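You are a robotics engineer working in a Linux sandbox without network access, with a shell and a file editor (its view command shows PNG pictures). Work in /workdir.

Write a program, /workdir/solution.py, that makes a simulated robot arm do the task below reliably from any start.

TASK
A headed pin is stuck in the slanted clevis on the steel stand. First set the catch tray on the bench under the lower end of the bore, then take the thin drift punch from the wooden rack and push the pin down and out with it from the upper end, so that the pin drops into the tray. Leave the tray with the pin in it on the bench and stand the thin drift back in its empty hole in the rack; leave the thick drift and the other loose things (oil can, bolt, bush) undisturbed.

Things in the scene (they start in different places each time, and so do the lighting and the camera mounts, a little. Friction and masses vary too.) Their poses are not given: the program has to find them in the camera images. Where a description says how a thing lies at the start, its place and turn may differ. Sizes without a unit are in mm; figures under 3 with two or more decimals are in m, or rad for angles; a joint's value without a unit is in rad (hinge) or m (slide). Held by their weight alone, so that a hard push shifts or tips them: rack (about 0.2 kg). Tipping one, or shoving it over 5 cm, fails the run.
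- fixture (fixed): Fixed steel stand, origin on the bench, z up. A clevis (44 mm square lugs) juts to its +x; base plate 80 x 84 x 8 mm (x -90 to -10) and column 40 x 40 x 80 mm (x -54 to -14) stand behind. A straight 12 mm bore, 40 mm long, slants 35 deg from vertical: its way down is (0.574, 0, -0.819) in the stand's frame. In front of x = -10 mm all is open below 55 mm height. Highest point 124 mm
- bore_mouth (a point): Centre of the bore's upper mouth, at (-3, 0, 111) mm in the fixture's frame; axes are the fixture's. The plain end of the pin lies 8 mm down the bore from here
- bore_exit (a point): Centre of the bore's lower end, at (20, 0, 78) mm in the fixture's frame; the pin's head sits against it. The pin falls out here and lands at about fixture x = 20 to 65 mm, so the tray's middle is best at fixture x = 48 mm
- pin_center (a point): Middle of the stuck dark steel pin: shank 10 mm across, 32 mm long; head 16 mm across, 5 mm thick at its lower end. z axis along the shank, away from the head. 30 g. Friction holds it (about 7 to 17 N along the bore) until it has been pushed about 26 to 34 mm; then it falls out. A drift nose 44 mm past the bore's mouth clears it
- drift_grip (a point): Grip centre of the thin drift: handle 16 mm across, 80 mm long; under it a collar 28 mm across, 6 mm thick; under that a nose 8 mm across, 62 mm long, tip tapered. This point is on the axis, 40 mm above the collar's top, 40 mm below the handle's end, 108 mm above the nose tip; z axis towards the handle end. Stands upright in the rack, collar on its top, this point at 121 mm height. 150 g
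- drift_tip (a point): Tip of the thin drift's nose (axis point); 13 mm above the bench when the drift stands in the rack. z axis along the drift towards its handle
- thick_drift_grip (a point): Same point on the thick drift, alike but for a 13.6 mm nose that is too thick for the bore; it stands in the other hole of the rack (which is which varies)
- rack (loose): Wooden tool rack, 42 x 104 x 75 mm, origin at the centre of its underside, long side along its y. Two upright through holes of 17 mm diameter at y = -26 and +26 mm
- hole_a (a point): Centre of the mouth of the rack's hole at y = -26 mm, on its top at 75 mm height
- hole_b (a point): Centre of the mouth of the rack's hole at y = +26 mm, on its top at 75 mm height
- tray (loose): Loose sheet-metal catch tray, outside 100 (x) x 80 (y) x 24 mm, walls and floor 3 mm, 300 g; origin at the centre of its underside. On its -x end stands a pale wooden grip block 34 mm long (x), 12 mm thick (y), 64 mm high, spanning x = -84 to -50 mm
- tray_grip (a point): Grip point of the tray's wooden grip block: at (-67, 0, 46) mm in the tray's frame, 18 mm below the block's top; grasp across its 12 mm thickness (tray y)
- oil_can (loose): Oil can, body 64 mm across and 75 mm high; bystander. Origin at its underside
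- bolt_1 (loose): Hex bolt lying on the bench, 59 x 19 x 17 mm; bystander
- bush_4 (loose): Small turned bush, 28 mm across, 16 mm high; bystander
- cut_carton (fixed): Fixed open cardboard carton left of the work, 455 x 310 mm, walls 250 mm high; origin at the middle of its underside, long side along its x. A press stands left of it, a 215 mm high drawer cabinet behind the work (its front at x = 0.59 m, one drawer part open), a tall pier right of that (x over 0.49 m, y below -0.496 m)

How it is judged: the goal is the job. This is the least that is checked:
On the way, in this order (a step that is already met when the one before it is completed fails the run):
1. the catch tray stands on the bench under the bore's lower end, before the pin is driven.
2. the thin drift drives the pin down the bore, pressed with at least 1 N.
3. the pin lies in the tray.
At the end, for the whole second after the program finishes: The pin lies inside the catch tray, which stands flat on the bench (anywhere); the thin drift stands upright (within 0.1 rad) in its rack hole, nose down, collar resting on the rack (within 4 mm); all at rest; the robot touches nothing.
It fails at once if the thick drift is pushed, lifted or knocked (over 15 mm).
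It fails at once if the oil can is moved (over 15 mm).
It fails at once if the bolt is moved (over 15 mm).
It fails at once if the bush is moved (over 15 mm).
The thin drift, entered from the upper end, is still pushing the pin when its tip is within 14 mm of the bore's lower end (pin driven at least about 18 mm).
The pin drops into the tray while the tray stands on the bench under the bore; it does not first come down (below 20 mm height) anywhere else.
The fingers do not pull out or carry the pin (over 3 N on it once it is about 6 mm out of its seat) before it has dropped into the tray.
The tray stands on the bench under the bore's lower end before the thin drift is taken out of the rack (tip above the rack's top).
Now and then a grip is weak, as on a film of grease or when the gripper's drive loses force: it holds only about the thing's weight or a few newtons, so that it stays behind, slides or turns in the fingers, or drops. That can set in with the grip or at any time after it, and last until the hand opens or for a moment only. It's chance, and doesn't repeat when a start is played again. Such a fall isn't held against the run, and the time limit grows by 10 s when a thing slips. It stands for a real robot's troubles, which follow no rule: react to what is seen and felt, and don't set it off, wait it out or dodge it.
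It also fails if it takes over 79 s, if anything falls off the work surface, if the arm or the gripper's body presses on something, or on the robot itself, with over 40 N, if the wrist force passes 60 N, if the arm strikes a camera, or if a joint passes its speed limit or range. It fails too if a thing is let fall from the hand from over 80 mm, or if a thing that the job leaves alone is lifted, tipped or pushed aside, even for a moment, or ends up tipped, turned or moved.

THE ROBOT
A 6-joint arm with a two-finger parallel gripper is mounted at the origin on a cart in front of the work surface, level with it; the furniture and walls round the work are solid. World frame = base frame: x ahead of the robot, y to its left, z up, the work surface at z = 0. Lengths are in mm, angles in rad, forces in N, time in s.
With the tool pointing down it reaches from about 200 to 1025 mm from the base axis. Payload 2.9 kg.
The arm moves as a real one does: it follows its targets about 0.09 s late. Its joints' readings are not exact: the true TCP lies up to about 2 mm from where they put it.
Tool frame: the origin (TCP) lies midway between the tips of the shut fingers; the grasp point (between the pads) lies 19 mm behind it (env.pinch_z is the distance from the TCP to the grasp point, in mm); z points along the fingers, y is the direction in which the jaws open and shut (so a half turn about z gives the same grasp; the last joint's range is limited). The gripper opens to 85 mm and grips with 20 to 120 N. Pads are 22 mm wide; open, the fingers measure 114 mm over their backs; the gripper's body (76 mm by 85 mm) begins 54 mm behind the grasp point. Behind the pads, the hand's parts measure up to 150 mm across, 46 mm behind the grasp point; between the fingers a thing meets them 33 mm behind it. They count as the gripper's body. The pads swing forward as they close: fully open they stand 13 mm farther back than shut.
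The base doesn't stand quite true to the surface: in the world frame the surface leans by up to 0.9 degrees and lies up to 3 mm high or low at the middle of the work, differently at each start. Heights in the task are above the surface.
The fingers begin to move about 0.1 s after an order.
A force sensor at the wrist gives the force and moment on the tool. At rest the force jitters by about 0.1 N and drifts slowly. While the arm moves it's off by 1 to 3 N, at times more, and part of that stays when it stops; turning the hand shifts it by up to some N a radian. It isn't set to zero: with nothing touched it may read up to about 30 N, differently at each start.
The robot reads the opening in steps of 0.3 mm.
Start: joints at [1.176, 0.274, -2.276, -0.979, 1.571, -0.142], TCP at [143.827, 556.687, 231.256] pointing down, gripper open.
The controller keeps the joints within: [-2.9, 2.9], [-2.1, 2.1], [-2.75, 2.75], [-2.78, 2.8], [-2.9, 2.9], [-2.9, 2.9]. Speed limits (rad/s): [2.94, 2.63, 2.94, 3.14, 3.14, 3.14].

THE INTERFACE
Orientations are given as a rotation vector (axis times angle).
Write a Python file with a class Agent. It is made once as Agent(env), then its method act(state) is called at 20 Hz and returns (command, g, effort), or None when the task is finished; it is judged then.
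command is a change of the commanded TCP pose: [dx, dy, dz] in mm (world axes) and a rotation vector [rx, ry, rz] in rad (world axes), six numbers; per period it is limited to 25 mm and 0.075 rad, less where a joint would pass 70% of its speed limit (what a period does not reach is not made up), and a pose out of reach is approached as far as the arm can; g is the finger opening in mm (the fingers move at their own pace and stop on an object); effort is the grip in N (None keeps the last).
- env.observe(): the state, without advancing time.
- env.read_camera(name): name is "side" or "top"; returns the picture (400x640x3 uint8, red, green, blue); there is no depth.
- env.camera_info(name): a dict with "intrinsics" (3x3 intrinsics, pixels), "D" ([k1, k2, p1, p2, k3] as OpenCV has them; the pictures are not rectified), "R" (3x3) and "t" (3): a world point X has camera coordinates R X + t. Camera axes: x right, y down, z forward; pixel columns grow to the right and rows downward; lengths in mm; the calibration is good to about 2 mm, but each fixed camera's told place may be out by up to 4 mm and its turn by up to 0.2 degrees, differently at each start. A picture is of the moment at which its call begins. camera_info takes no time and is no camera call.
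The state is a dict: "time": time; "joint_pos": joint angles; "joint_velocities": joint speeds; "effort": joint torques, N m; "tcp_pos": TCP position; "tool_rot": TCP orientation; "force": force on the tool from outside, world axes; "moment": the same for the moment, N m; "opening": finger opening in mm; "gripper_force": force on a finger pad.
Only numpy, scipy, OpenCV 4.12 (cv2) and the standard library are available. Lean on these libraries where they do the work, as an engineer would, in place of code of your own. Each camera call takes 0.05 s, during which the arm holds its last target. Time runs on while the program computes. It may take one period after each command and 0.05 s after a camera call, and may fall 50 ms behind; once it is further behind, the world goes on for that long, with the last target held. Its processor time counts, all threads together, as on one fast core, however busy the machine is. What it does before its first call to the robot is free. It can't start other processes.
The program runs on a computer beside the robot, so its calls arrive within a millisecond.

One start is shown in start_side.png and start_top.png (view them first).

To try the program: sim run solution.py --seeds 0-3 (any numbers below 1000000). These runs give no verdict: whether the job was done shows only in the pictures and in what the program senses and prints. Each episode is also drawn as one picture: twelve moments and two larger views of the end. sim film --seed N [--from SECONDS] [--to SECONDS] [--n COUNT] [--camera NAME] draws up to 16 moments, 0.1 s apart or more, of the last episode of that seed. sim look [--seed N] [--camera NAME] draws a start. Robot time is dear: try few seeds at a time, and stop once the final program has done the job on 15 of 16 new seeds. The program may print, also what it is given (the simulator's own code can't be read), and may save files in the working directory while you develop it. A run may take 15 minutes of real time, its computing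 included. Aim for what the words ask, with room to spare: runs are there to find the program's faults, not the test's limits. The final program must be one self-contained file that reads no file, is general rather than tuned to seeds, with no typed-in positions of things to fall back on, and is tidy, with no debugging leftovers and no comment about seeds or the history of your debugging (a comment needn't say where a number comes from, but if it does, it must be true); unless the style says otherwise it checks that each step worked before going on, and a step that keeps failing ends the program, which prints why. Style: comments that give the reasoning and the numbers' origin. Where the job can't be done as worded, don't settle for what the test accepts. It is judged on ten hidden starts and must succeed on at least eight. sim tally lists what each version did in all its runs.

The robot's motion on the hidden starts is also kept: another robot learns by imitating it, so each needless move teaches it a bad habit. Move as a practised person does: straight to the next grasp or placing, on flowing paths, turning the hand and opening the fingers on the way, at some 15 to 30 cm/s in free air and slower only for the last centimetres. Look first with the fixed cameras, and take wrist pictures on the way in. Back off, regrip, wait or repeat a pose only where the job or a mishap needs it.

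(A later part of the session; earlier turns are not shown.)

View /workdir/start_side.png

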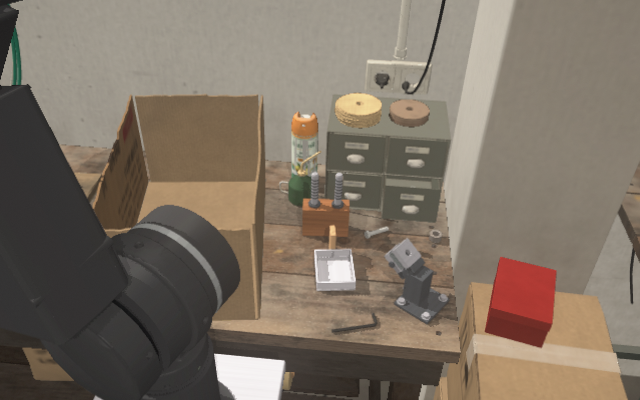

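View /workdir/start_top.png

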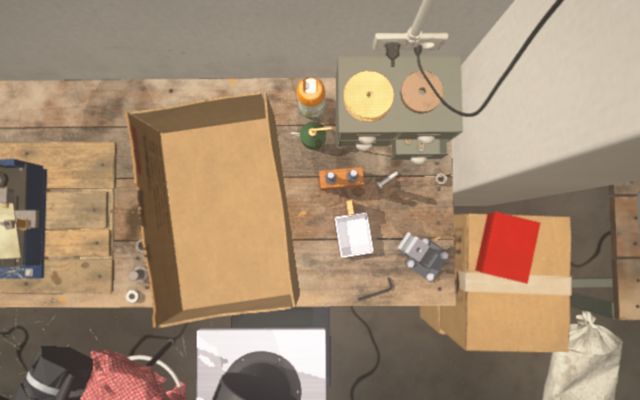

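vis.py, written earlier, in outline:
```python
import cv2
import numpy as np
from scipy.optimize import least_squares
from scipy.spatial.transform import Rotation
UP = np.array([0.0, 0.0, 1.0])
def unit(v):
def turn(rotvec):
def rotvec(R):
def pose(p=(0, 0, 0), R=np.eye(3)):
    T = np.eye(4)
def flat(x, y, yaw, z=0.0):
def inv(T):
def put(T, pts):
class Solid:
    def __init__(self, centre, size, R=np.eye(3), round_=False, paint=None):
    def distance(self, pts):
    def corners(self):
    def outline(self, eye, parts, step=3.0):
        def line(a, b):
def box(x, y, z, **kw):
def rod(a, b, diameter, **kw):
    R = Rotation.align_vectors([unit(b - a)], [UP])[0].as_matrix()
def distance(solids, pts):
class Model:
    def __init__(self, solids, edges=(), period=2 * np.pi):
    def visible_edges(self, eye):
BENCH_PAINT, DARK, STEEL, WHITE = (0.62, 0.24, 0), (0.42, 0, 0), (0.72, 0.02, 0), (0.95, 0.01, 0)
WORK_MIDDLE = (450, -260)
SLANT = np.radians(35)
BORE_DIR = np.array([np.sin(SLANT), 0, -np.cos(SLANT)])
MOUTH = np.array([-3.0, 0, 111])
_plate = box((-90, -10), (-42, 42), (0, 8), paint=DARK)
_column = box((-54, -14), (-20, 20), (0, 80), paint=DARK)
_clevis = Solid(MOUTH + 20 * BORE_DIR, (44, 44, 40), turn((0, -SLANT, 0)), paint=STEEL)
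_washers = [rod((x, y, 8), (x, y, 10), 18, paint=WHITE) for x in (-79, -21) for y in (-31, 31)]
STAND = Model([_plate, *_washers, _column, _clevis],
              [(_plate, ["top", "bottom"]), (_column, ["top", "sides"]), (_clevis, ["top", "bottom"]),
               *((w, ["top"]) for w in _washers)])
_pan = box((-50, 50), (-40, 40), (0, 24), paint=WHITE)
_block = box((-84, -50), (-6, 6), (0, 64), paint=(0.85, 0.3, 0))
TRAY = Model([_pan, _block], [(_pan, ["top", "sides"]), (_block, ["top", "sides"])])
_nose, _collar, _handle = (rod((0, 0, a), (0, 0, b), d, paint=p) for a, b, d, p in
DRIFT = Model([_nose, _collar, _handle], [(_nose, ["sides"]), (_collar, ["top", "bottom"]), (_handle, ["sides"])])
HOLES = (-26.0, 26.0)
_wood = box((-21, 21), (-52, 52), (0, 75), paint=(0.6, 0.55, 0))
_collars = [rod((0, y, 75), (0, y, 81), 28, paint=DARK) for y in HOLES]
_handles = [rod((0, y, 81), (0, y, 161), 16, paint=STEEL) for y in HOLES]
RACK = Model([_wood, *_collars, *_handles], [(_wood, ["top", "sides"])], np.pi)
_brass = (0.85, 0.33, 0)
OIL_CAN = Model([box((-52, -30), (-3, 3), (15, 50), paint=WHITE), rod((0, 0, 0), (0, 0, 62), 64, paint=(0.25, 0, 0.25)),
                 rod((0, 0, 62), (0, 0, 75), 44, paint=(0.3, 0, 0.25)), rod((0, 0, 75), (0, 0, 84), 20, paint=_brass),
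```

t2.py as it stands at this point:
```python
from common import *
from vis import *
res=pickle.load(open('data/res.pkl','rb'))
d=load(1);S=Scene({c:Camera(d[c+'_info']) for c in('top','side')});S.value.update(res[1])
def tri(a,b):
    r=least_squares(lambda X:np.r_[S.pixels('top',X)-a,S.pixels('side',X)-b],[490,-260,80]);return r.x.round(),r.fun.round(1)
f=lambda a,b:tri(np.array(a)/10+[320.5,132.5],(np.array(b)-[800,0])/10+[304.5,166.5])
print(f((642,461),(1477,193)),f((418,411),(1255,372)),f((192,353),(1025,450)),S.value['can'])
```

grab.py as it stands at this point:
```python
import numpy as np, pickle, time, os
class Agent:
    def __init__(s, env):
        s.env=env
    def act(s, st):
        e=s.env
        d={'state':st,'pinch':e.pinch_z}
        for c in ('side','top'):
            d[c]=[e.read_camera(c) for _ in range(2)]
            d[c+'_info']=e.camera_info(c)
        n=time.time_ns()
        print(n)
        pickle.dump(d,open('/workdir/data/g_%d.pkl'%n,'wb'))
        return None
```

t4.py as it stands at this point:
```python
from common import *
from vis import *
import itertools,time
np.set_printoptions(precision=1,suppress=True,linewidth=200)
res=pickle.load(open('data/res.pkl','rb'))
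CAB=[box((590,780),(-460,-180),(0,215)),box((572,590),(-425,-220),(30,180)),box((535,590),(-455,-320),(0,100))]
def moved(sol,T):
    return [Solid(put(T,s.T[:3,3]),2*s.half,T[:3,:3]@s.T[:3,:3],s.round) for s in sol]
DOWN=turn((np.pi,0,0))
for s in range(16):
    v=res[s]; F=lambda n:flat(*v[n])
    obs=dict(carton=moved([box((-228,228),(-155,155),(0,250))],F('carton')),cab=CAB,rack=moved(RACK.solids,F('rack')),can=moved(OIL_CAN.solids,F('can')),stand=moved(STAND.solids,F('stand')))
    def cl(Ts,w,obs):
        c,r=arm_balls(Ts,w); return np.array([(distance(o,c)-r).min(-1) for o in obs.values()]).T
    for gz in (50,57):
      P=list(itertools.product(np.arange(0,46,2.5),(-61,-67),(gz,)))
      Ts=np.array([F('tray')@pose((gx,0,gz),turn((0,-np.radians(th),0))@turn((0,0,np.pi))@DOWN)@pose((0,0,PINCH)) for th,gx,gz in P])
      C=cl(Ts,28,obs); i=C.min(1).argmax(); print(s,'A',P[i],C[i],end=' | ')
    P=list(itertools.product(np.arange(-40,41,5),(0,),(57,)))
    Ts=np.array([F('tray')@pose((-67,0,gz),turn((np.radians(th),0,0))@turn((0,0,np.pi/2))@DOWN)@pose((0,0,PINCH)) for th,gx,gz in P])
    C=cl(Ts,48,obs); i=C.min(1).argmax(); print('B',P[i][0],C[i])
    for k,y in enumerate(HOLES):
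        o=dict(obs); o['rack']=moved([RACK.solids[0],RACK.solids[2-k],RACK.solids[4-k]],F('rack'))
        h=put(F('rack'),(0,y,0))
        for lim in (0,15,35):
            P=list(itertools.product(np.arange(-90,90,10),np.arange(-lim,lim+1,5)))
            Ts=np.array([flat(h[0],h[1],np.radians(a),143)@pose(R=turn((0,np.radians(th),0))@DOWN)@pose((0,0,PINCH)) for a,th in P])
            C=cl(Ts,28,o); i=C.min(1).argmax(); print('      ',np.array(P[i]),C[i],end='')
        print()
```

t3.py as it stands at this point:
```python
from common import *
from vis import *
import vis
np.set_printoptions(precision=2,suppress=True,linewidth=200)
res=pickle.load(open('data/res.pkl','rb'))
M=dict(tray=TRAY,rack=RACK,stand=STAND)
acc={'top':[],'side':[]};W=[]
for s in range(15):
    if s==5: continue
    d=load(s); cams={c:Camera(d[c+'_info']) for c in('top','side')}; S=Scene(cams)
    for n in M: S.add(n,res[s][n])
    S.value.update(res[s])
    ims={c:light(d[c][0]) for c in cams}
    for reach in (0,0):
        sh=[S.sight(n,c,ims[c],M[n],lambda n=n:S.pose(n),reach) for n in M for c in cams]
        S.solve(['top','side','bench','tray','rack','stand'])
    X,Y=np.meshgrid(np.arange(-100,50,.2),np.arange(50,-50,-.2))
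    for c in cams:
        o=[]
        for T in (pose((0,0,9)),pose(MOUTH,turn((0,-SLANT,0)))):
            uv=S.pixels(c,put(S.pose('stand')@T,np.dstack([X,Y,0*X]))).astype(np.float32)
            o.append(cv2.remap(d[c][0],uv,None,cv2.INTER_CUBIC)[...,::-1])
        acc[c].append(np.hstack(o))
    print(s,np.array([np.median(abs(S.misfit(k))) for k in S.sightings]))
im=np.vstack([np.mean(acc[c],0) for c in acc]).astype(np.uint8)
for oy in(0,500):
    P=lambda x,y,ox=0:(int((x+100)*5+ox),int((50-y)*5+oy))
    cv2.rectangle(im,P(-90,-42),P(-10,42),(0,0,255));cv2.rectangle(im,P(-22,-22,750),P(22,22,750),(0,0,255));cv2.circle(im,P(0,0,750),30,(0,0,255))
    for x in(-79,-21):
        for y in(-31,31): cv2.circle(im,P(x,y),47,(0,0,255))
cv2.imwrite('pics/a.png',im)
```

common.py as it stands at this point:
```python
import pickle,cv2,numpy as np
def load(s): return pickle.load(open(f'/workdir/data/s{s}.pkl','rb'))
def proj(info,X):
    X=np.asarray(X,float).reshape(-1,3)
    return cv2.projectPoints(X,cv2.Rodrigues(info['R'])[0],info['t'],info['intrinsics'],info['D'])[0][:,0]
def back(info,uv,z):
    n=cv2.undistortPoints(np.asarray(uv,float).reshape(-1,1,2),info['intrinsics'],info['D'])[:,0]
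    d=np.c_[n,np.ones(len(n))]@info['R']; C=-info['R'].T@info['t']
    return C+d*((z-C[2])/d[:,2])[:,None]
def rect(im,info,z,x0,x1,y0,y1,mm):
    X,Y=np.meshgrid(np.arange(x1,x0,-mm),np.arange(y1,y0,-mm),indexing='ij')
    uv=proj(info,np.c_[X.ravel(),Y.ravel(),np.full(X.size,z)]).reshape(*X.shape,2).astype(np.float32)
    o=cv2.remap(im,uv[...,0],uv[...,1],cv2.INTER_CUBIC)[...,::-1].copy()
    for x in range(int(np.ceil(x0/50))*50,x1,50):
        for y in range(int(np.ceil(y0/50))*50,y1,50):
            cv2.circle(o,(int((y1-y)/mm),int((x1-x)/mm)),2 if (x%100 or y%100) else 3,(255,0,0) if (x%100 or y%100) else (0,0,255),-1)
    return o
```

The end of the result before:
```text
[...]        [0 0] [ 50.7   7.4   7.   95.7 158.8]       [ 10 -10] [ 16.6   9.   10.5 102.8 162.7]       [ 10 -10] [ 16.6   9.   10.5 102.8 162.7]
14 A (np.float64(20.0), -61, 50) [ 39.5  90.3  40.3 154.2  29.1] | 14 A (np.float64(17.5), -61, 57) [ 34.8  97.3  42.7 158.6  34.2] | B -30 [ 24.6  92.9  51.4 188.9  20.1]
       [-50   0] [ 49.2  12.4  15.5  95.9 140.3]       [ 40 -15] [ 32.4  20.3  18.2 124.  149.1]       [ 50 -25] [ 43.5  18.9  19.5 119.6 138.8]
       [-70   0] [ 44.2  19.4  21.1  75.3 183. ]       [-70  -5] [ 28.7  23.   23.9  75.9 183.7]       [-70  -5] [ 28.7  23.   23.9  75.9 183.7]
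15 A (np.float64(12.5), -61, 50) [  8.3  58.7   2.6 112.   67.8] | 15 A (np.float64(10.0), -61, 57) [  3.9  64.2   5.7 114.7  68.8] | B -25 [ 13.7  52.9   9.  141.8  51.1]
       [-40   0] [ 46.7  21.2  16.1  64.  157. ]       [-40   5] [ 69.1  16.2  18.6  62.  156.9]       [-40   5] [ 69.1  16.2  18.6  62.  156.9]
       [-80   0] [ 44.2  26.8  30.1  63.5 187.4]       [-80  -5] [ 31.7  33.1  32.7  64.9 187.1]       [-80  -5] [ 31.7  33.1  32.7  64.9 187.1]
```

```bash
cd /workdir; cat > t4.py <<'E'
from common import *
from vis import *
import itertools,time
np.set_printoptions(precision=0,suppress=True,linewidth=200)
res=pickle.load(open('data/res.pkl','rb'))
CAB=[box((590,780),(-460,-180),(0,215)),box((572,590),(-425,-220),(30,180)),box((535,590),(-455,-320),(0,100))]
def moved(sol,T):
    return [Solid(put(T,s.T[:3,3]),2*s.half,T[:3,:3]@s.T[:3,:3],s.round) for s in sol]
DOWN=turn((np.pi,0,0))
rim=np.vstack([np.c_[np.linspace(-50,50,21),np.full(21,y)] for y in(-40,-20,0,20,40)]+[np.c_[np.full(17,x),np.linspace(-40,40,17)] for x in(-50,50)]+[np.c_[np.linspace(-84,-50,8),np.full(8,y)] for y in(-6,6)])
tp=np.vstack([np.c_[rim,np.full(len(rim),z)] for z in(4,22)])
for s in range(16):
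    v=res[s]; F=lambda n:flat(*v[n])
    obs=dict(carton=moved([box((-228,228),(-151,151),(0,250))],flat(442.5,82,np.radians(7.7))),cab=CAB,rack=moved(RACK.solids,F('rack')),can=moved(OIL_CAN.solids,F('can')),stand=moved(STAND.solids,F('stand')))
    small=moved(BOLT.solids,F('bolt'))+moved(BUSH.solids,F('bush'))
    def cl(Ts,w,obs):
        c,r=arm_balls(Ts,w); return np.array([(distance(o,c)-r).min(-1) for o in obs.values()]).T
    G=lambda th,gx,gz,ro:pose((gx,0,gz),turn((np.radians(ro),0,0))@turn((0,-np.radians(th),0))@turn((0,0,np.pi))@DOWN)@pose((0,0,PINCH))
    print(s,end=' ')
    for yw,ro in ((0,0),(-15,0),(0,-6)):
      P=list(itertools.product(np.arange(0,46,2.5),(-56,-61,-67),(58,)))
      Ts=np.array([F('tray')@flat(-67,0,np.radians(yw))@flat(67,0,0)@G(*p,ro) for p in P])
      C=cl(Ts,28,obs); i=C.min(1).argmax(); print(np.array(P[i]),C[i],end=' | ')
    print()
    B=np.arange(-90,91,15)
    Tt=np.array([F('stand')@flat(52,0,np.pi+np.radians(b)) for b in B])
    print('    tray',np.array([distance(sum(obs.values(),[])+small,put(T,tp)).min() for T in Tt]))
    for th in (5,15,25): print('    hand',th,cl(Tt@G(th,-61,58,0),28,obs).min(1))
E
python3 t4.py
```

```text
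0 [ 15. -56.  58.] [ 13.  48.   6. 109.  91.] | [ 12. -56.  58.] [  8.  53.  10. 111.  87.] | [ 12. -56.  58.] [ 15.  52.   7. 116.  83.] | 
    tray [-4. -4. -4. -4. -4. -4. -4. -4. -4. -4. -4. -4. -4.]
    hand 5 [ 13.  17.  16.  17.  17.   3. -13. -24. -34. -30. -20. -11.  -5.]
    hand 15 [ 10.   7.   6.   6.   8.   6. -15. -39. -53. -36. -40. -37. -20.]
    hand 25 [  2.  -3.  -8. -10.  -6. -10. -22. -54. -58. -60. -53. -41. -18.]
1 [ 20. -56.  58.] [ -7.  45.   1.  35. 172.] | [ 18. -56.  58.] [  3.  44.   5.  37. 163.] | [ 15. -56.  58.] [  6.  43.   8.  34. 165.] | 
    tray [-4. -4. -4. -4. -4. -4. -4. -4. -4. -4. -4. -4. -4.]
    hand 5 [  2.  -8. -18. -18. -19. -12. -21. -24. -17. -22. -24. -14.  -2.]
    hand 15 [  7.  -7. -13. -27. -15. -15. -32. -38. -40. -44. -34. -15.   2.]
    hand 25 [ 19.   2. -17. -23. -17. -22. -39. -48. -62. -55. -40. -21.   6.]
2 [ 12. -56.  58.] [25. 42. 21. 97. 59.] | [ 15. -67.  58.] [40. 24. 24. 99. 55.] | [ 12. -56.  58.] [ 26.  48.  27. 104.  53.] | 
    tray [-15. -20. -22. -22. -22. -22. -19. -20. -14.  -7.  -4.  -6. -15.]
    hand 5 [-22. -29. -31. -33. -30. -33. -30. -24. -15.  -7.   1.  -5.  -6.]
    hand 15 [-24. -31. -37. -43. -47. -45. -39. -28. -16. -11. -22. -29. -24.]
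    hand 25 [-26. -33. -48. -56. -56. -56. -49. -43. -21. -29. -43. -42. -37.]
3 [ 30. -67.  58.] [121.  38.  18. 161.  39.] | [ 20. -67.  58.] [ 74.  52.  23. 169.  34.] | [ 12. -56.  58.] [ 34.  72.  24. 173.  32.] | 
    tray [22. 10.  2. -2. -1.  3. 12.  3. -1. -2.  2. 10. 22.]
    hand 5 [ 13.  22.  31.  38.  41.  24.   6. -11. -15. -13.  -6.  -7.  -2.]
    hand 15 [ 24.  31.  37.  37.  39.  37.   8. -20. -35. -26. -31. -27. -10.]
    hand 25 [ 32.  37.  29.  25.  26.  25.  13. -23. -52. -42. -49. -35. -15.]
4 [ 10. -67.  58.] [ 19.  35.  16. 102.  37.] | [ 20. -67.  58.] [ 66.  22.  22. 101.  30.] | [ 10. -67.  58.] [ 27.  40.  23. 109.  28.] | 
    tray [ -4.  -8. -19. -22. -21.  -5.  -6.  -6.  -1.  -4.  -4.  -3.  -3.]
    hand 5 [-17. -21. -25. -21. -21. -25. -18. -11.  -1.  -8. -18. -22. -18.]
    hand 15 [-19. -24. -27. -36. -38. -34. -24. -16. -13. -30. -41. -39. -28.]
    hand 25 [-22. -28. -45. -48. -49. -46. -42. -23. -26. -49. -54. -48. -27.]
5 [ 28. -56.  58.] [ 35.  55.  38. 125.  66.] | [ 25. -56.  58.] [ 48.  63.  49. 138.  59.] | [ 25. -56.  58.] [ 48.  60.  48. 136.  60.] | 
    tray [ 4.  3. -4. -2. -1.  3. 12.  3. -1. -2.  2.  5.  4.]
    hand 5 [ 13.  21.  19.  18.  19.  17.  19.  19.   8.  -7. -13.  -7.   1.]
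    hand 15 [ 23.  14.  10.   7.   7.   7.   8.  12. -10. -28. -29. -16.  -3.]
    hand 25 [ 16.   7.  -1.  -3.  -8.  -6.  -2.   5. -25. -41. -40. -27. -24.]
6 [ 25. -67.  58.] [118.   3.  43. 123.   3.] | [  0. -56.  58.] [  1.  34.  32. 119.  -1.] | [ 25. -67.  58.] [125.   4.  47. 130.   1.] | 
    tray [13. 10.  2. -2. -1.  3. 12.  3. -1. -2.  2. 10. 22.]
    hand 5 [ -3.   2.   9.   1.  -1.   6. -10. -20. -33. -44. -40. -26. -20.]
    hand 15 [ -8.  -3.  -6. -11.  -9.  -1. -11. -32. -53. -57. -46. -46. -40.]
    hand 25 [-12. -12. -25. -31. -30. -20.  -9. -42. -70. -63. -69. -56. -45.]
7 [ 28. -61.  58.] [ 10.  31.  10.  99. 147.] | [ 25. -61.  58.] [ 18.  33.  18. 110. 135.] | [ 20. -67.  58.] [ 17.  43.  22. 114. 139.] | 
    tray [22. 10.  2. -2. -1.  3. 12.  3. -1. -2.  2. 10. 22.]
    hand 5 [ 13.  22.  24.   8.  -8. -20. -28. -25. -26. -33. -25. -13.  -2.]
    hand 15 [ 24.  31.  37.  29.   2. -21. -45. -40. -53. -46. -31. -14.   5.]
    hand 25 [ 32.  25.  26.  25.  15. -19. -52. -61. -63. -56. -41. -15.  11.]
8 [ 20. -61.  58.] [ 28.  75.  31. 145.  27.] | [ 18. -56.  58.] [ 28.  89.  41. 150.  24.] | [ 25. -67.  58.] [ 59.  57.  24. 139.  22.] | 
    tray [22. 10.  2. -2. -1.  3. 12.  3. -1. -2.  2. 10. 22.]
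    hand 5 [  8.  12.  13.  12.   9.   1. -15. -25. -38. -40. -26. -20. -13.]
    hand 15 [  2.   4.   4.   2.   2.   8. -18. -40. -58. -44. -46. -44. -32.]
    hand 25 [ -3.  -6. -16. -19. -15.  -5. -17. -55. -70. -65. -63. -51. -30.]
9 [ 25. -56.  58.] [ -4.  50.   1.  99. 144.] | [ 22. -56.  58.] [ 10.  44.   9.  99. 135.] | [ 20. -56.  58.] [ 11.  48.  13. 105. 139.] | 
    tray [22. 10.  2. -2. -1.  3. 12.  3. -1. -2.  2. 10. 22.]
    hand 5 [ 13.  22.  28.  12.  -5. -17. -29. -25. -20. -25. -23. -12.   0.]
    hand 15 [ 24.  28.  30.  28.   3. -23. -47. -36. -47. -38. -30. -12.   6.]
    hand 25 [ 20.  15.  17.  17.  12. -23. -59. -56. -60. -49. -32. -11.  13.]
10 [ 18. -56.  58.] [ 27.  79.  20. 124.  53.] | [ 15. -56.  58.] [ 21.  88.  23. 120.  50.] | [ 15. -56.  58.] [ 27.  90.  29. 132.  45.] | 
    tray [22. 10.  2. -2. -1.  3. 12.  3. -1. -2.  2. 10. 22.]
    hand 5 [ 13.  22.  25.   9.  -7. -19. -32. -30. -26. -32. -31. -20.  -9.]
    hand 15 [ 24.  26.  29.  28.   3. -19. -45. -41. -52. -45. -36. -20.  -3.]
    hand 25 [ 20.  13.  16.  17.  17. -17. -51. -59. -67. -57. -41. -23.   4.]
11 [ 18. -56.  58.] [23. 36. 20. 78. 68.] | [ 15. -56.  58.] [25. 43. 24. 82. 60.] | [ 15. -56.  58.] [34. 42. 28. 86. 65.] | 
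    tray [22. 10.  2. -2. -1.  3. 12.  3. -1. -2.  2. 10. 22.]
    hand 5 [ 13.  22.  31.  22.   8.  -6. -20. -33. -37. -30. -36. -39. -31.]
    hand 15 [ 24.  31.  25.  27.  26.  10. -11. -36. -51. -49. -56. -48. -40.]
    hand 25 [ 29.  21.  12.  14.  12.  18.  -2. -34. -62. -68. -69. -56. -41.]
12 [ 25. -56.  58.] [ 16.  53.  18. 117. 132.] | [ 20. -56.  58.] [ 23.  69.  26. 123. 122.] | [ 20. -56.  58.] [ 26.  66.  22. 128. 127.] | 
    tray [22. 10.  2. -2. -1.  3. 12.  3. -1. -2.  2. 10. 22.]
    hand 5 [13. 22. 31. 38. 44. 29. 11. -6. -9. -7. -1. -4.  2.]
    hand 15 [ 24.  31.  37.  43.  50.  44.  15. -14. -28. -22. -27. -22.  -6.]
    hand 25 [ 32.  37.  42.  40.  41.  39.  23. -14. -45. -37. -45. -31. -12.]
13 [ 20. -56.  58.] [-10.  36.   1.  89. 125.] | [ 18. -56.  58.] [  1.  42.   4.  93. 119.] | [ 12. -56.  58.] [  1.  38.   2.  98. 118.] | 
    tray [22. 10.  2. -2. -1.  3. 12.  3. -1. -2.  2. 10. 22.]
    hand 5 [ 13.  22.  31.  28.  14.  -1. -13. -28. -37. -28. -34. -38. -34.]
    hand 15 [ 24.  31.  27.  28.  26.  19.  -5. -28. -48. -45. -58. -54. -39.]
    hand 25 [ 32.  26.  15.  15.  13.  10.   1. -25. -53. -61. -74. -62. -48.]
14 [ 20. -56.  58.] [ 44.  96.  44. 159.  35.] | [ 20. -56.  58.] [ 47. 100.  40. 160.  39.] | [ 15. -56.  58.] [ 31. 112.  55. 172.  29.] | 
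    tray [14.  1. -4. -2. -4. -2. 12.  3. -1. -2.  2. 10. 14.]
    hand 5 [ 13.  22.  24.  24.  17.  -1. -17. -25. -28. -18. -11.  -6.   2.]
    hand 15 [ 18.  12.  12.  12.  15.  -1. -23. -44. -37. -35. -37. -23.  -6.]
    hand 25 [  6.   0.  -0.  -1.   7.  -4. -34. -60. -50. -58. -45. -24.  -2.]
15 [ 12. -56.  58.] [ 15.  64.   7. 116.  68.] | [ 12. -56.  58.] [ 18.  63.   8. 111.  64.] | [ 10. -56.  58.] [ 15.  72.  15. 125.  60.] | 
    tray [22. 10.  2. -2. -1.  3. 12.  3. -1. -2.  2. 10. 22.]
    hand 5 [ 13.  22.  31.  37.  20.   3. -14. -24. -28. -22. -20. -21. -13.]
    hand 15 [ 24.  31.  27.  28.  26.  14. -13. -37. -41. -40. -46. -33. -17.]
    hand 25 [ 31.  22.  14.  15.  13.  21. -11. -48. -50. -63. -56. -42. -17.]
```

```bash
cd /workdir; cat > t2.py <<'E'
from common import *
from vis import *
res=pickle.load(open('data/res.pkl','rb'))
def avg(c,f,U,V,seeds):
    o=[]
    for s in seeds:
        d=load(s);S=Scene({c:Camera(d[c+'_info']) for c in('top','side')});S.value.update(res[s])
        A,B=np.meshgrid(U,V); uv=S.pixels(c,put(S.bench(),f(A,B))).astype(np.float32)
        o.append(cv2.remap(d[c][0],uv,None,cv2.INTER_CUBIC)[...,::-1])
    im=(255*(np.median(o,0)/255)**.7).astype(np.uint8)
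    for i,u in enumerate(U):
        if u%50==0: im[::6,i]=(0,0,255); cv2.putText(im,str(int(u)),(i+2,12),0,.4,(255,0,0))
    for i,v in enumerate(V):
        if v%50==0: im[i,::6]=(0,0,255); cv2.putText(im,str(int(v)),(2,i-2),0,.4,(255,0,0))
    return im
Y=np.arange(-150,-530,-.5);sd=range(16)
t=[avg('top',lambda y,x:np.dstack([x,y,0*x+z]),Y,np.arange(640,480,-.5),sd) for z in(215,100,160,55)]
s=[avg('side',lambda y,z:np.dstack([0*y+x,y,z]),Y,np.arange(240,-20,-.5),sd) for x in(595,555)]
cv2.imwrite('pics/a.png',np.vstack([np.hstack(t[:2]),np.hstack(t[2:]),np.hstack(s)]))
E
python3 t2.py
sim run grab.py --seeds 16-39 > log.txt; python3 - <<'E'
import re,os
t=open('/workdir/log.txt').read()
for s,n in re.findall(r'seed (\d+):.*?printed:\s+(\d+)',t,re.S):
    os.rename(f'/workdir/data/g_{n}.pkl',f'/workdir/data/s{s}.pkl')
E
sed -i 's/for s in range(16)/for s in range(40)/' t1.py; python3 t1.py | grep tray | tail -24
```

View /workdir/pics/a.png

```text
16  tray 0.94  385 -179  176| rack 0.80  534 -185   15| stand 0.88  382 -338   67| can 0.74  634 -136  300| bolt 0.83  495 -443  128| bush 0.69  562 -286  -11| 0.84 0.67
17  tray 0.95  377 -207  157| rack 0.84  521 -153  161| stand 0.90  410 -308   60| can 0.77  642 -128  270| bolt 0.85  502 -400  101| bush 0.69  519 -279    0| 0.88 0.56
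18  tray 0.95  353 -229  169| rack 0.78  550 -178  150| stand 0.89  464 -341   56| can 0.87  487 -119  251| bolt 0.80  500 -299  127| bush 0.63  524 -425  -15| 0.79 0.55
19  tray 0.94  396 -206  158| rack 0.81  528 -179    4| stand 0.88  424 -312   52| can 0.81  636 -122  247| bolt 0.83  493 -382   79| bush 0.70  528 -310   -4| 0.81 0.51
20  tray 0.87  383 -216  202| rack 0.86  515 -148   15| stand 0.81  405 -352   75| can 0.77  614 -135  240| bolt 0.78  517 -307  116| bush 0.70  521 -391   -4| 0.85 0.70
21  tray 0.92  365 -178  157| rack 0.85  538 -116   11| stand 0.86  344 -358   26| can 0.68  625 -119  300| bolt 0.77  519 -391   64| bush 0.66  562 -266    4| 0.99 0.55
22  tray 0.94  366 -190  191| rack 0.84  522 -163    7| stand 0.91  375 -316   56| can 0.84  632 -126  244| bolt 0.88  494 -391   90| bush 0.59  547 -300  -11| 0.77 0.46
23  tray 0.92  338 -202  172| rack 0.88  493 -163    0| stand 0.92  344 -366   34| can 0.84  643 -124  281| bolt 0.78  517 -391   71| bush 0.63  550 -294  -15| 0.77 0.56
24  tray 0.93  400 -188  172| rack 0.81  540 -161    0| stand 0.90  369 -344   26| can 0.83  625 -115  255| bolt 0.77  517 -364   75| bush 0.77  500 -277    0| 0.72 0.53
25  tray 0.91  424 -210  150| rack 0.84  536 -165    4| stand 0.86  376 -354   56| can 0.74  627 -133  285| bolt 0.78  527 -312   67| bush 0.70  509 -411  -15| 0.78 0.62
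26  tray 0.93  356 -194  184| rack 0.85  516 -140  172| stand 0.90  412 -297   34| can 0.82  602  -98  240| bolt 0.79  535 -291  101| bush 0.68  515 -394   -7| 0.77 0.48
27  tray 0.93  383 -213  206| rack 0.82  577 -105    0| stand 0.89  408 -324   37| can 0.84  534 -228  296| bolt 0.83  486 -392   68| bush 0.76  510 -320   -7| 0.79 0.58
28  tray 0.92  395 -172  214| rack 0.81  519 -187  169| stand 0.89  369 -322   67| can 0.74  647 -115  454| bolt 0.87  452 -399  105| bush 0.74  506 -422   -4| 0.73 0.47
29  tray 0.95  392 -173  146| rack 0.83  527 -110   -7| stand 0.88  336 -367   38| can 0.79  618 -114  300| bolt 0.80  513 -300   60| bush 0.79  471 -368    0| 0.72 0.47
30  tray 0.90  401 -168  154| rack 0.82  521 -148    7| stand 0.87  387 -361   30| can 0.78  605 -124  285| bolt 0.82  477 -371   45| bush 0.59  537 -294    0| 0.73 0.55
31  tray 0.92  412 -225  176| rack 0.80  546 -146  161| stand 0.85  423 -371   37| can 0.72  641 -121  285| bolt 0.78  519 -435   98| bush 0.65  559 -299    0| 0.72 0.57
32  tray 0.93  393 -192  146| rack 0.85  519 -160    0| stand 0.87  417 -350   52| can 0.84  623 -122  240| bolt 0.75  535 -423  120| bush 0.67  528 -334   -4| 0.75 0.47
33  tray 0.91  393 -202  157| rack 0.85  504 -113   19| stand 0.85  429 -367   52| can 0.75  621  -96   60| bolt 0.82  573 -259  105| bush 0.67  512 -401   -7| 0.74 0.51
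34  tray 0.95  359 -227  169| rack 0.83  496 -214   15| stand 0.87  374 -327   64| can 0.69  609 -130  300| bolt 0.83  508 -422   94| bush 0.73  508 -322  -11| 0.75 0.52
35  tray 0.94  358 -161  150| rack 0.85  492 -197  154| stand 0.89  339 -357   67| can 0.74  616 -124  300| bolt 0.81  530 -303  135| bush 0.77  471 -428    0| 0.74 0.54
36  tray 0.95  366 -214  142| rack 0.86  511 -155  165| stand 0.90  427 -332   68| can 0.83  612 -128  255| bolt 0.81  517 -421  128| bush 0.52  560 -314  -11| 0.72 0.59
37  tray 0.95  388 -156  188| rack 0.82  535 -209  169| stand 0.93  409 -331   34| can 0.77  619 -127  300| bolt 0.86  473 -434   82| bush 0.73  512 -335   -7| 0.71 0.48
38  tray 0.94  391 -196  150| rack 0.81  524 -193    0| stand 0.90  406 -363   49| can 0.82  625 -121  244| bolt 0.88  493 -421  120| bush 0.67  560 -288   -4| 0.72 0.52
39  tray 0.94  416 -162  158| rack 0.82  550 -144    4| stand 0.88  439 -292   38| can 0.78  628  -89  247| bolt 0.88  490 -406  124| bush 0.71  517 -307   -4| 0.74 0.48
```

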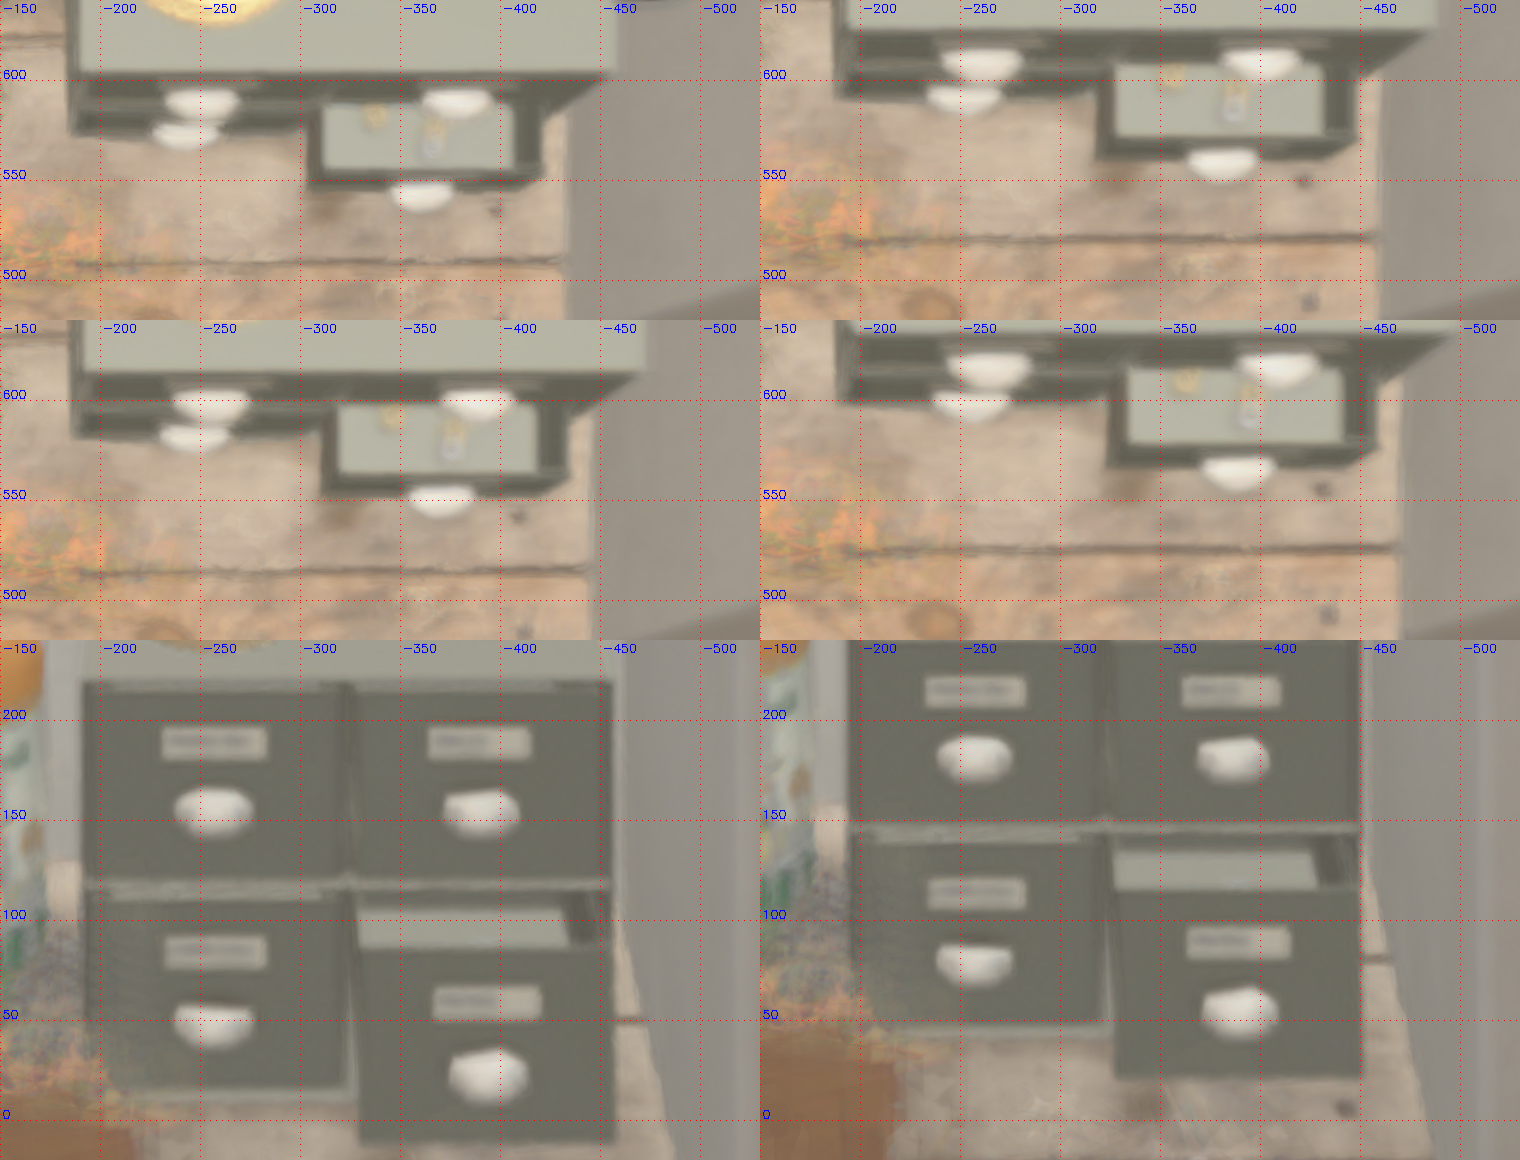

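```bash
cd /workdir; cat > t4.py <<'E'
from common import *
from vis import *
import itertools,time
np.set_printoptions(precision=0,suppress=True,linewidth=200)
res=pickle.load(open('data/res.pkl','rb'))
CAB=[box((590,780),(-460,-188),(0,215)),box((569,590),(-455,-325),(0,105)),box((555,570),(-410,-368),(33,58)),box((490,800),(-800,-496),(0,900))]
def moved(sol,T):
    return [Solid(put(T,s.T[:3,3]),2*s.half,T[:3,:3]@s.T[:3,:3],s.round) for s in sol]
DOWN=turn((np.pi,0,0))
rim=np.vstack([np.c_[np.linspace(-50,50,21),np.full(21,y)] for y in(-40,-20,0,20,40)]+[np.c_[np.full(17,x),np.linspace(-40,40,17)] for x in(-50,50)]+[np.c_[np.linspace(-84,-50,8),np.full(8,y)] for y in(-6,6)])
tp=np.vstack([np.c_[rim,np.full(len(rim),z)] for z in(6,)]+[np.c_[rim[-16:],np.full(16,50)]])
def G(f,th,gx,ro=0):
    if f=='A': return pose((gx,0,57),turn((np.radians(ro),0,0))@turn((0,-np.radians(th),0))@turn((0,0,np.pi))@DOWN)@pose((0,0,PINCH))
    return pose((-67,0,57),turn((np.radians(th),0,0))@turn((0,0,np.pi/2))@DOWN)@pose((0,0,PINCH))
ims=[]
for s in range(40):
    v=res[s]; F=lambda n:flat(*v[n])
    obs=dict(carton=moved([box((-228,228),(-151,151),(0,250))],flat(442.5,82,np.radians(7.7))),cab=CAB,rack=moved(RACK.solids,F('rack')),can=moved(OIL_CAN.solids,F('can')),stand=moved(STAND.solids,F('stand')))
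    small=moved(BOLT.solids,F('bolt'))+moved(BUSH.solids,F('bush'))
    def cl(Ts,w,obs):
        c,r=arm_balls(Ts,w); return np.moveaxis(np.array([(distance(o,c)-r).min(-1) for o in obs.values()]),0,-1)
    PL=np.array(list(itertools.product(np.arange(-105,106,15),np.arange(36,70,4),np.arange(-24,25,8))))
    Tl=np.array([flat(x,y,np.pi+np.radians(b)) for b,x,y in PL])
    catch=np.array([(np.array([47,37])-abs(put(inv(T),[(20,0,0),(55,0,0)])[:,:2])).min() for T in Tl])
    k=catch>=8;PL,Tl,catch=PL[k],Tl[k],catch[k]
    Tt=F('stand')@Tl
    tc=distance(sum(obs.values(),[])+small,np.einsum('kij,nj->kni',Tt[:,:3,:3],tp)+Tt[:,None,:3,3]).min(1)
    k=tc>3
    if not k.any(): print(s,'BLOCKED',tc.max()); continue
    PL,Tt,tc,catch=PL[k],Tt[k],tc[k],catch[k]
    out=[]
    for f,gs,w in (('A',list(itertools.product(range(-10,36,5),(-56,-62,-67))),26),('B',[(t,0) for t in range(-45,31,5)],46)):
        Gs=np.array([G(f,*g) for g in gs])
        pk=cl(F('tray')@Gs,w,obs)
        pl=cl(Tt[:,None]@Gs[None],w,obs)
        sc=np.minimum(np.minimum(pk.min(1)[None],pl.min(2)),np.minimum(tc+5,catch)[:,None])
        i,j=np.unravel_index(sc.argmax(),sc.shape)
        out.append('%s %3.0f %s %s pick%s place%s best pick %.0f place %.0f'%(f,sc[i,j],gs[j],PL[i],pk[j],pl[i,j],pk.min(1).max(),pl.min(2).max()))
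    print(s,out[0],'\n  ',out[1])
E
python3 t4.py
```

```text
0 BLOCKED 0.9644432908061731
1 BLOCKED -3.911426081065674
2 A   4 (15, -67) [-90  40  24] pick[40. 47. 21. 95. 49.] place[162.   8. 183. 214.   4.] best pick 21 place 30 
   B  10 (-35, 0) [90 36 24] pick[ 10.  71.  50. 121.  33.] place[ 24.  15.  43. 104.  16.] best pick 24 place 26
3 A  15 (10, -56) [-90  40 -16] pick[ 21.  98.  17. 164.  40.] place[120.  45. 130. 264.  26.] best pick 18 place 58 
   B  15 (-35, 0) [  0  52 -16] pick[ 37. 110.  44. 199.  17.] place[182.  27.  39. 183.  24.] best pick 25 place 33
4 A  13 (10, -56) [ 0 48 24] pick[ 14.  62.  16. 106.  39.] place[ 19.  13.  55. 123.  51.] best pick 17 place 26 
   B  12 (-30, 0) [75 52 24] pick[ 23.  59.  47. 124.  22.] place[ 36.  16.  28. 108.  26.] best pick 22 place 27
5 A  15 (20, -56) [ 0 52  0] pick[ 16.  83.  54. 145.  63.] place[ 44.  29.  73. 143.  60.] best pick 31 place 48 
   B  15 (-20, 0) [ 0 52  0] pick[ 41.  98.  53. 145.  52.] place[129.  17.  85. 158.  21.] best pick 45 place 35
6 A   3 (25, -67) [-105   48    0] pick[117.  14.  43. 123.   3.] place[175.  11. 123. 214.  28.] best pick 3 place 27 
   B  15 (-5, 0) [  0  52 -16] pick[ 15.  35.  57. 157.  17.] place[22. 17. 19. 88. 22.] best pick 15 place 18
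7 A   9 (25, -62) [-105   44  -16] pick[  9.  42.  14. 104. 146.] place[167.  17. 188. 266.  37.] best pick 9 place 53 
   B  15 (-35, 0) [  0  52 -16] pick[ 36.  69.  31. 137. 102.] place[126.  22.  77. 173.  24.] best pick 31 place 39
8 A  15 (20, -56) [-90  40 -24] pick[ 26.  85.  35. 149.  27.] place[155.  19. 116. 180.  47.] best pick 27 place 32 
   B  13 (-20, 0) [  0  48 -24] pick[ 17. 108.  33. 155.  25.] place[ 93.  15.  19. 101.  20.] best pick 18 place 19
9 A  -5 (25, -56) [-105   40  -24] pick[ -5.  54.   1.  99. 144.] place[175.  14. 149. 243.  39.] best pick -5 place 49 
   B  12 (-20, 0) [-15  56   0] pick[ 22.  59.  12.  89. 108.] place[ 72.  69.  49. 153.  19.] best pick 12 place 39
10 A  15 (20, -56) [-90  40   8] pick[ 35.  79.  17. 120.  53.] place[112.  72.  93. 190.  15.] best pick 18 place 47 
   B  15 (-35, 0) [ 0 52 16] pick[ 33. 106.  29. 133.  26.] place[110.  33.  15. 116.  19.] best pick 26 place 28
11 A  15 (15, -62) [-90  40 -16] pick[15. 47. 18. 76. 73.] place[111.  56. 138. 200.  38.] best pick 17 place 51 
   B  15 (-35, 0) [  0  52 -16] pick[ 93.  52.  25. 114.  28.] place[144.  24.  38. 115.  24.] best pick 25 place 34
12 A  15 (25, -56) [-90  40 -16] pick[ 16.  54.  18. 117. 133.] place[198.  21. 169. 304.  41.] best pick 16 place 65 
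   B  15 (-20, 0) [  0  52 -16] pick[ 21.  85.  18. 116. 106.] place[117.  61.  65. 200.  22.] best pick 18 place 39
13 A -10 (20, -56) [-105   40  -24] pick[-10.  51.   1.  89. 125.] place[138.  40. 136. 276.  40.] best pick -10 place 54 
   B  -3 (-15, 0) [-105   40  -24] pick[14. 48. -3. 71. 85.] place[ 57.  83. 143. 281.  -3.] best pick -3 place 32
14 A  15 (15, -67) [-90  40   8] pick[ 26. 110.  41. 158.  34.] place[121.  54.  94. 225.  20.] best pick 35 place 44 
   B  11 (-25, 0) [45 60  8] pick[ 19. 125.  53. 190.  26.] place[ 30.  68.  20. 161.  33.] best pick 20 place 24
15 A   5 (10, -62) [-105   40  -24] pick[  5.  79.   5. 114.  70.] place[119.  41. 147. 239.  33.] best pick 5 place 52 
   B  10 (-25, 0) [-75  48 -24] pick[ 16.  80.  10. 142.  51.] place[118.  46. 125. 251.  11.] best pick 10 place 31
16 A   8 (15, -62) [-105   40  -24] pick[  8.  64.   9. 115.  80.] place[106.  41.  75. 179.  40.] best pick 8 place 48 
   B  12 (-25, 0) [-15  56   0] pick[ 22.  72.  12. 109.  63.] place[ 74.  49.  16. 118.  18.] best pick 12 place 30
17 A  -3 (35, -67) [-105   48    8] pick[102.   8.   5. 118.  -3.] place[178.  -1.  79. 145.  21.] best pick -3 place 30 
   B  -4 (-20, 0) [-45  60   0] pick[  8.  89.  38. 166.  -4.] place[66. 13.  9. 91. 10.] best pick -4 place 13
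18 A  -8 (10, -56) [-105   48    0] pick[  0. 122.  64.  31.  34.] place[107.  -8.  87. 138.   3.] best pick 25 place 7 
   B  -8 (-25, 0) [ 75  44 -16] pick[ 39. 102.  57.  80.  13.] place[-8. 34.  1. 29.  9.] best pick 18 place -7
19 A   3 (10, -67) [-105   48    0] pick[ 10.  71.   7. 109.   3.] place[ 82.  24.  66. 136.  14.] best pick 3 place 19 
   B   0 (-20, 0) [45 60  8] pick[ 10.  75.  11. 140.   1.] place[15. 51.  0. 94. 31.] best pick 1 place 7
20 A   2 (20, -56) [-105   40  -24] pick[ 2. 64.  5. 75. 83.] place[136.  14. 110. 130.  40.] best pick 2 place 47 
   B   7 (-20, 0) [-45  60  -8] pick[32. 69.  7. 70. 65.] place[84. 21. 34. 73. 13.] best pick 7 place 28
21 A  15 (15, -56) [  0  52 -16] pick[ 16. 101.  65. 145.  73.] place[ 31.  63. 120. 191.  58.] best pick 53 place 59 
   B  15 (-30, 0) [  0  52 -16] pick[ 16. 114.  73. 156.  55.] place[164.  30. 129. 191.  23.] best pick 34 place 39
22 A   9 (25, -56) [-105   44  -16] pick[11. 58.  9. 97. 72.] place[143.  46.  92. 161.  33.] best pick 9 place 46 
   B  15 (-20, 0) [ 0 52  8] pick[ 16.  87.  16. 108.  50.] place[ 46.  71.  15. 107.  21.] best pick 16 place 27
23 A  15 (20, -56) [  0  52 -16] pick[ 24.  99.  20. 176.  69.] place[ 22.  58.  62. 174.  60.] best pick 20 place 59 
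   B  15 (-35, 0) [  0  52 -16] pick[ 57. 120.  25. 186.  41.] place[184.  26.  73. 186.  24.] best pick 26 place 36
24 A  10 (15, -56) [-90  36 -24] pick[13. 54. 10. 91. 87.] place[149.  12. 171. 242.  40.] best pick 10 place 48 
   B   8 (-35, 0) [-75  48 -24] pick[ 60.  59.   8. 109.  53.] place[132.  22. 159. 266.  11.] best pick 8 place 35
25 A   4 (10, -56) [-105   40  -24] pick[ 16.  56.   4. 105.  58.] place[106.  52. 126. 197.  27.] best pick 4 place 47 
   B  15 (-30, 0) [  0  52 -16] pick[ 27.  53.  23. 122.  42.] place[112.  17.  17. 117.  23.] best pick 23 place 35
26 A  15 (20, -56) [-90  40  -8] pick[16. 80. 17. 93. 16.] place[128.  19. 108. 163.  31.] best pick 16 place 27 
   B   8 (-20, 0) [ 0 44  0] pick[ 16.  98.  16. 106.  13.] place[70.  8.  8. 68. 13.] best pick 13 place 13
27 A  -7 (25, -56) [-105   48   16] pick[-7. 65. 52. 36. 66.] place[147.  34. 175.  65.   4.] best pick -7 place 27 
   B  11 (-40, 0) [75 48 24] pick[81. 49. 51. 16. 25.] place[12. 23. 37. 31. 27.] best pick 31 place 27
28 A -20 (15, -56) [-105   40  -24] pick[-20.  87.  14. 127. 130.] place[ 90.  60.  61. 199.  34.] best pick -20 place 53 
   B   3 (-15, 0) [-90  36 -24] pick[  7.  82.   3. 109. 101.] place[ 66.  48.  78. 214.   4.] best pick 3 place 28
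29 A  15 (15, -56) [-90  40  -8] pick[ 22.  79.  31. 115.  92.] place[132.  36. 214. 267.  25.] best pick 29 place 59 
   B  15 (-40, 0) [  0  52 -16] pick[ 18. 100.  57. 134.  54.] place[193.  27. 123. 179.  25.] best pick 26 place 39
30 A   8 (15, -56) [-15  52  16] pick[20. 64.  8. 89. 75.] place[ 44.  28.  59. 120.  50.] best pick 8 place 34 
   B  12 (-40, 0) [90 44 16] pick[16. 84. 12. 96. 38.] place[12. 35. 23. 97. 18.] best pick 12 place 30
31 A  14 (20, -56) [-90  40   8] pick[ 38.  32.  14. 123.  59.] place[168.  14. 155. 215.  15.] best pick 17 place 31 
   B  15 (-15, 0) [ 0 52 16] pick[ 19.  49.  26. 130.  54.] place[ 79.  18.  47. 123.  21.] best pick 25 place 31
32 A   8 (10, -56) [-105   44   -8] pick[  8.  90.  12. 101.  32.] place[106.  28. 119. 167.  11.] best pick 8 place 26 
   B   9 (-30, 0) [60 56 16] pick[ 13.  88.  23. 145.  16.] place[11. 54.  9. 94. 29.] best pick 13 place 20
33 A  13 (20, -62) [-90  40  16] pick[ 48.  50.  27. 117.  41.] place[147.  15. 159. 200.  13.] best pick 28 place 27 
   B  13 (-25, 0) [ 0 52 24] pick[ 15.  79.  57. 134.  35.] place[ 95.  14.  51. 109.  21.] best pick 27 place 31
34 A  12 (15, -56) [-90  40 -16] pick[ 19.  98.  13. 141.  12.] place[ 84.  52.  22. 156.  32.] best pick 12 place 47 
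   B   8 (-20, 0) [-60  56 -24] pick[ 21.  97.  14. 149.   8.] place[ 82.  21.   8. 130.  19.] best pick 8 place 19
35 A   4 (15, -56) [-105   40  -24] pick[ 14. 109.   4. 137.  83.] place[108.  61.  85. 222.  34.] best pick 4 place 59 
   B   1 (-45, 0) [-90  36 -24] pick[ 35. 131.   1. 144.  36.] place[189.  55. 104. 241.   4.] best pick 1 place 28
36 A   2 (10, -56) [-105   40  -24] pick[ 12. 119.  36. 131.   2.] place[ 91.   9.  91. 115.  27.] best pick 2 place 36 
   B  -5 (-10, 0) [-105   40  -24] pick[ -3. 107.  68. 160.  -5.] place[ 77.   0. 102. 153.  -1.] best pick -5 place 13
37 A   6 (30, -62) [-90  36  16] pick[  6.  36.   6.  81. 104.] place[189.   8.  74. 201.  17.] best pick 6 place 26 
   B   6 (-25, 0) [75 48 16] pick[20. 65.  6. 83. 78.] place[ 16.  55.  12. 131.  17.] best pick 6 place 15
38 A  12 (15, -56) [-90  44   0] pick[ 31.  79.  12. 104.  41.] place[133.  31.  92. 177.  17.] best pick 12 place 32 
   B   8 (-30, 0) [-15  52   8] pick[ 16.  88.  17. 151.  25.] place[147.  10.   9. 115.  12.] best pick 16 place 19
39 A  -2 (20, -62) [-105   48   24] pick[37. 27. -2. 71. 20.] place[106.  25.  85. 158.  -1.] best pick 9 place 7 
   B   1 (-30, 0) [75 48 16] pick[  2.  61.  14. 115.   5.] place[ 1. 40.  7. 72. 19.] best pick 2 place 6
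```

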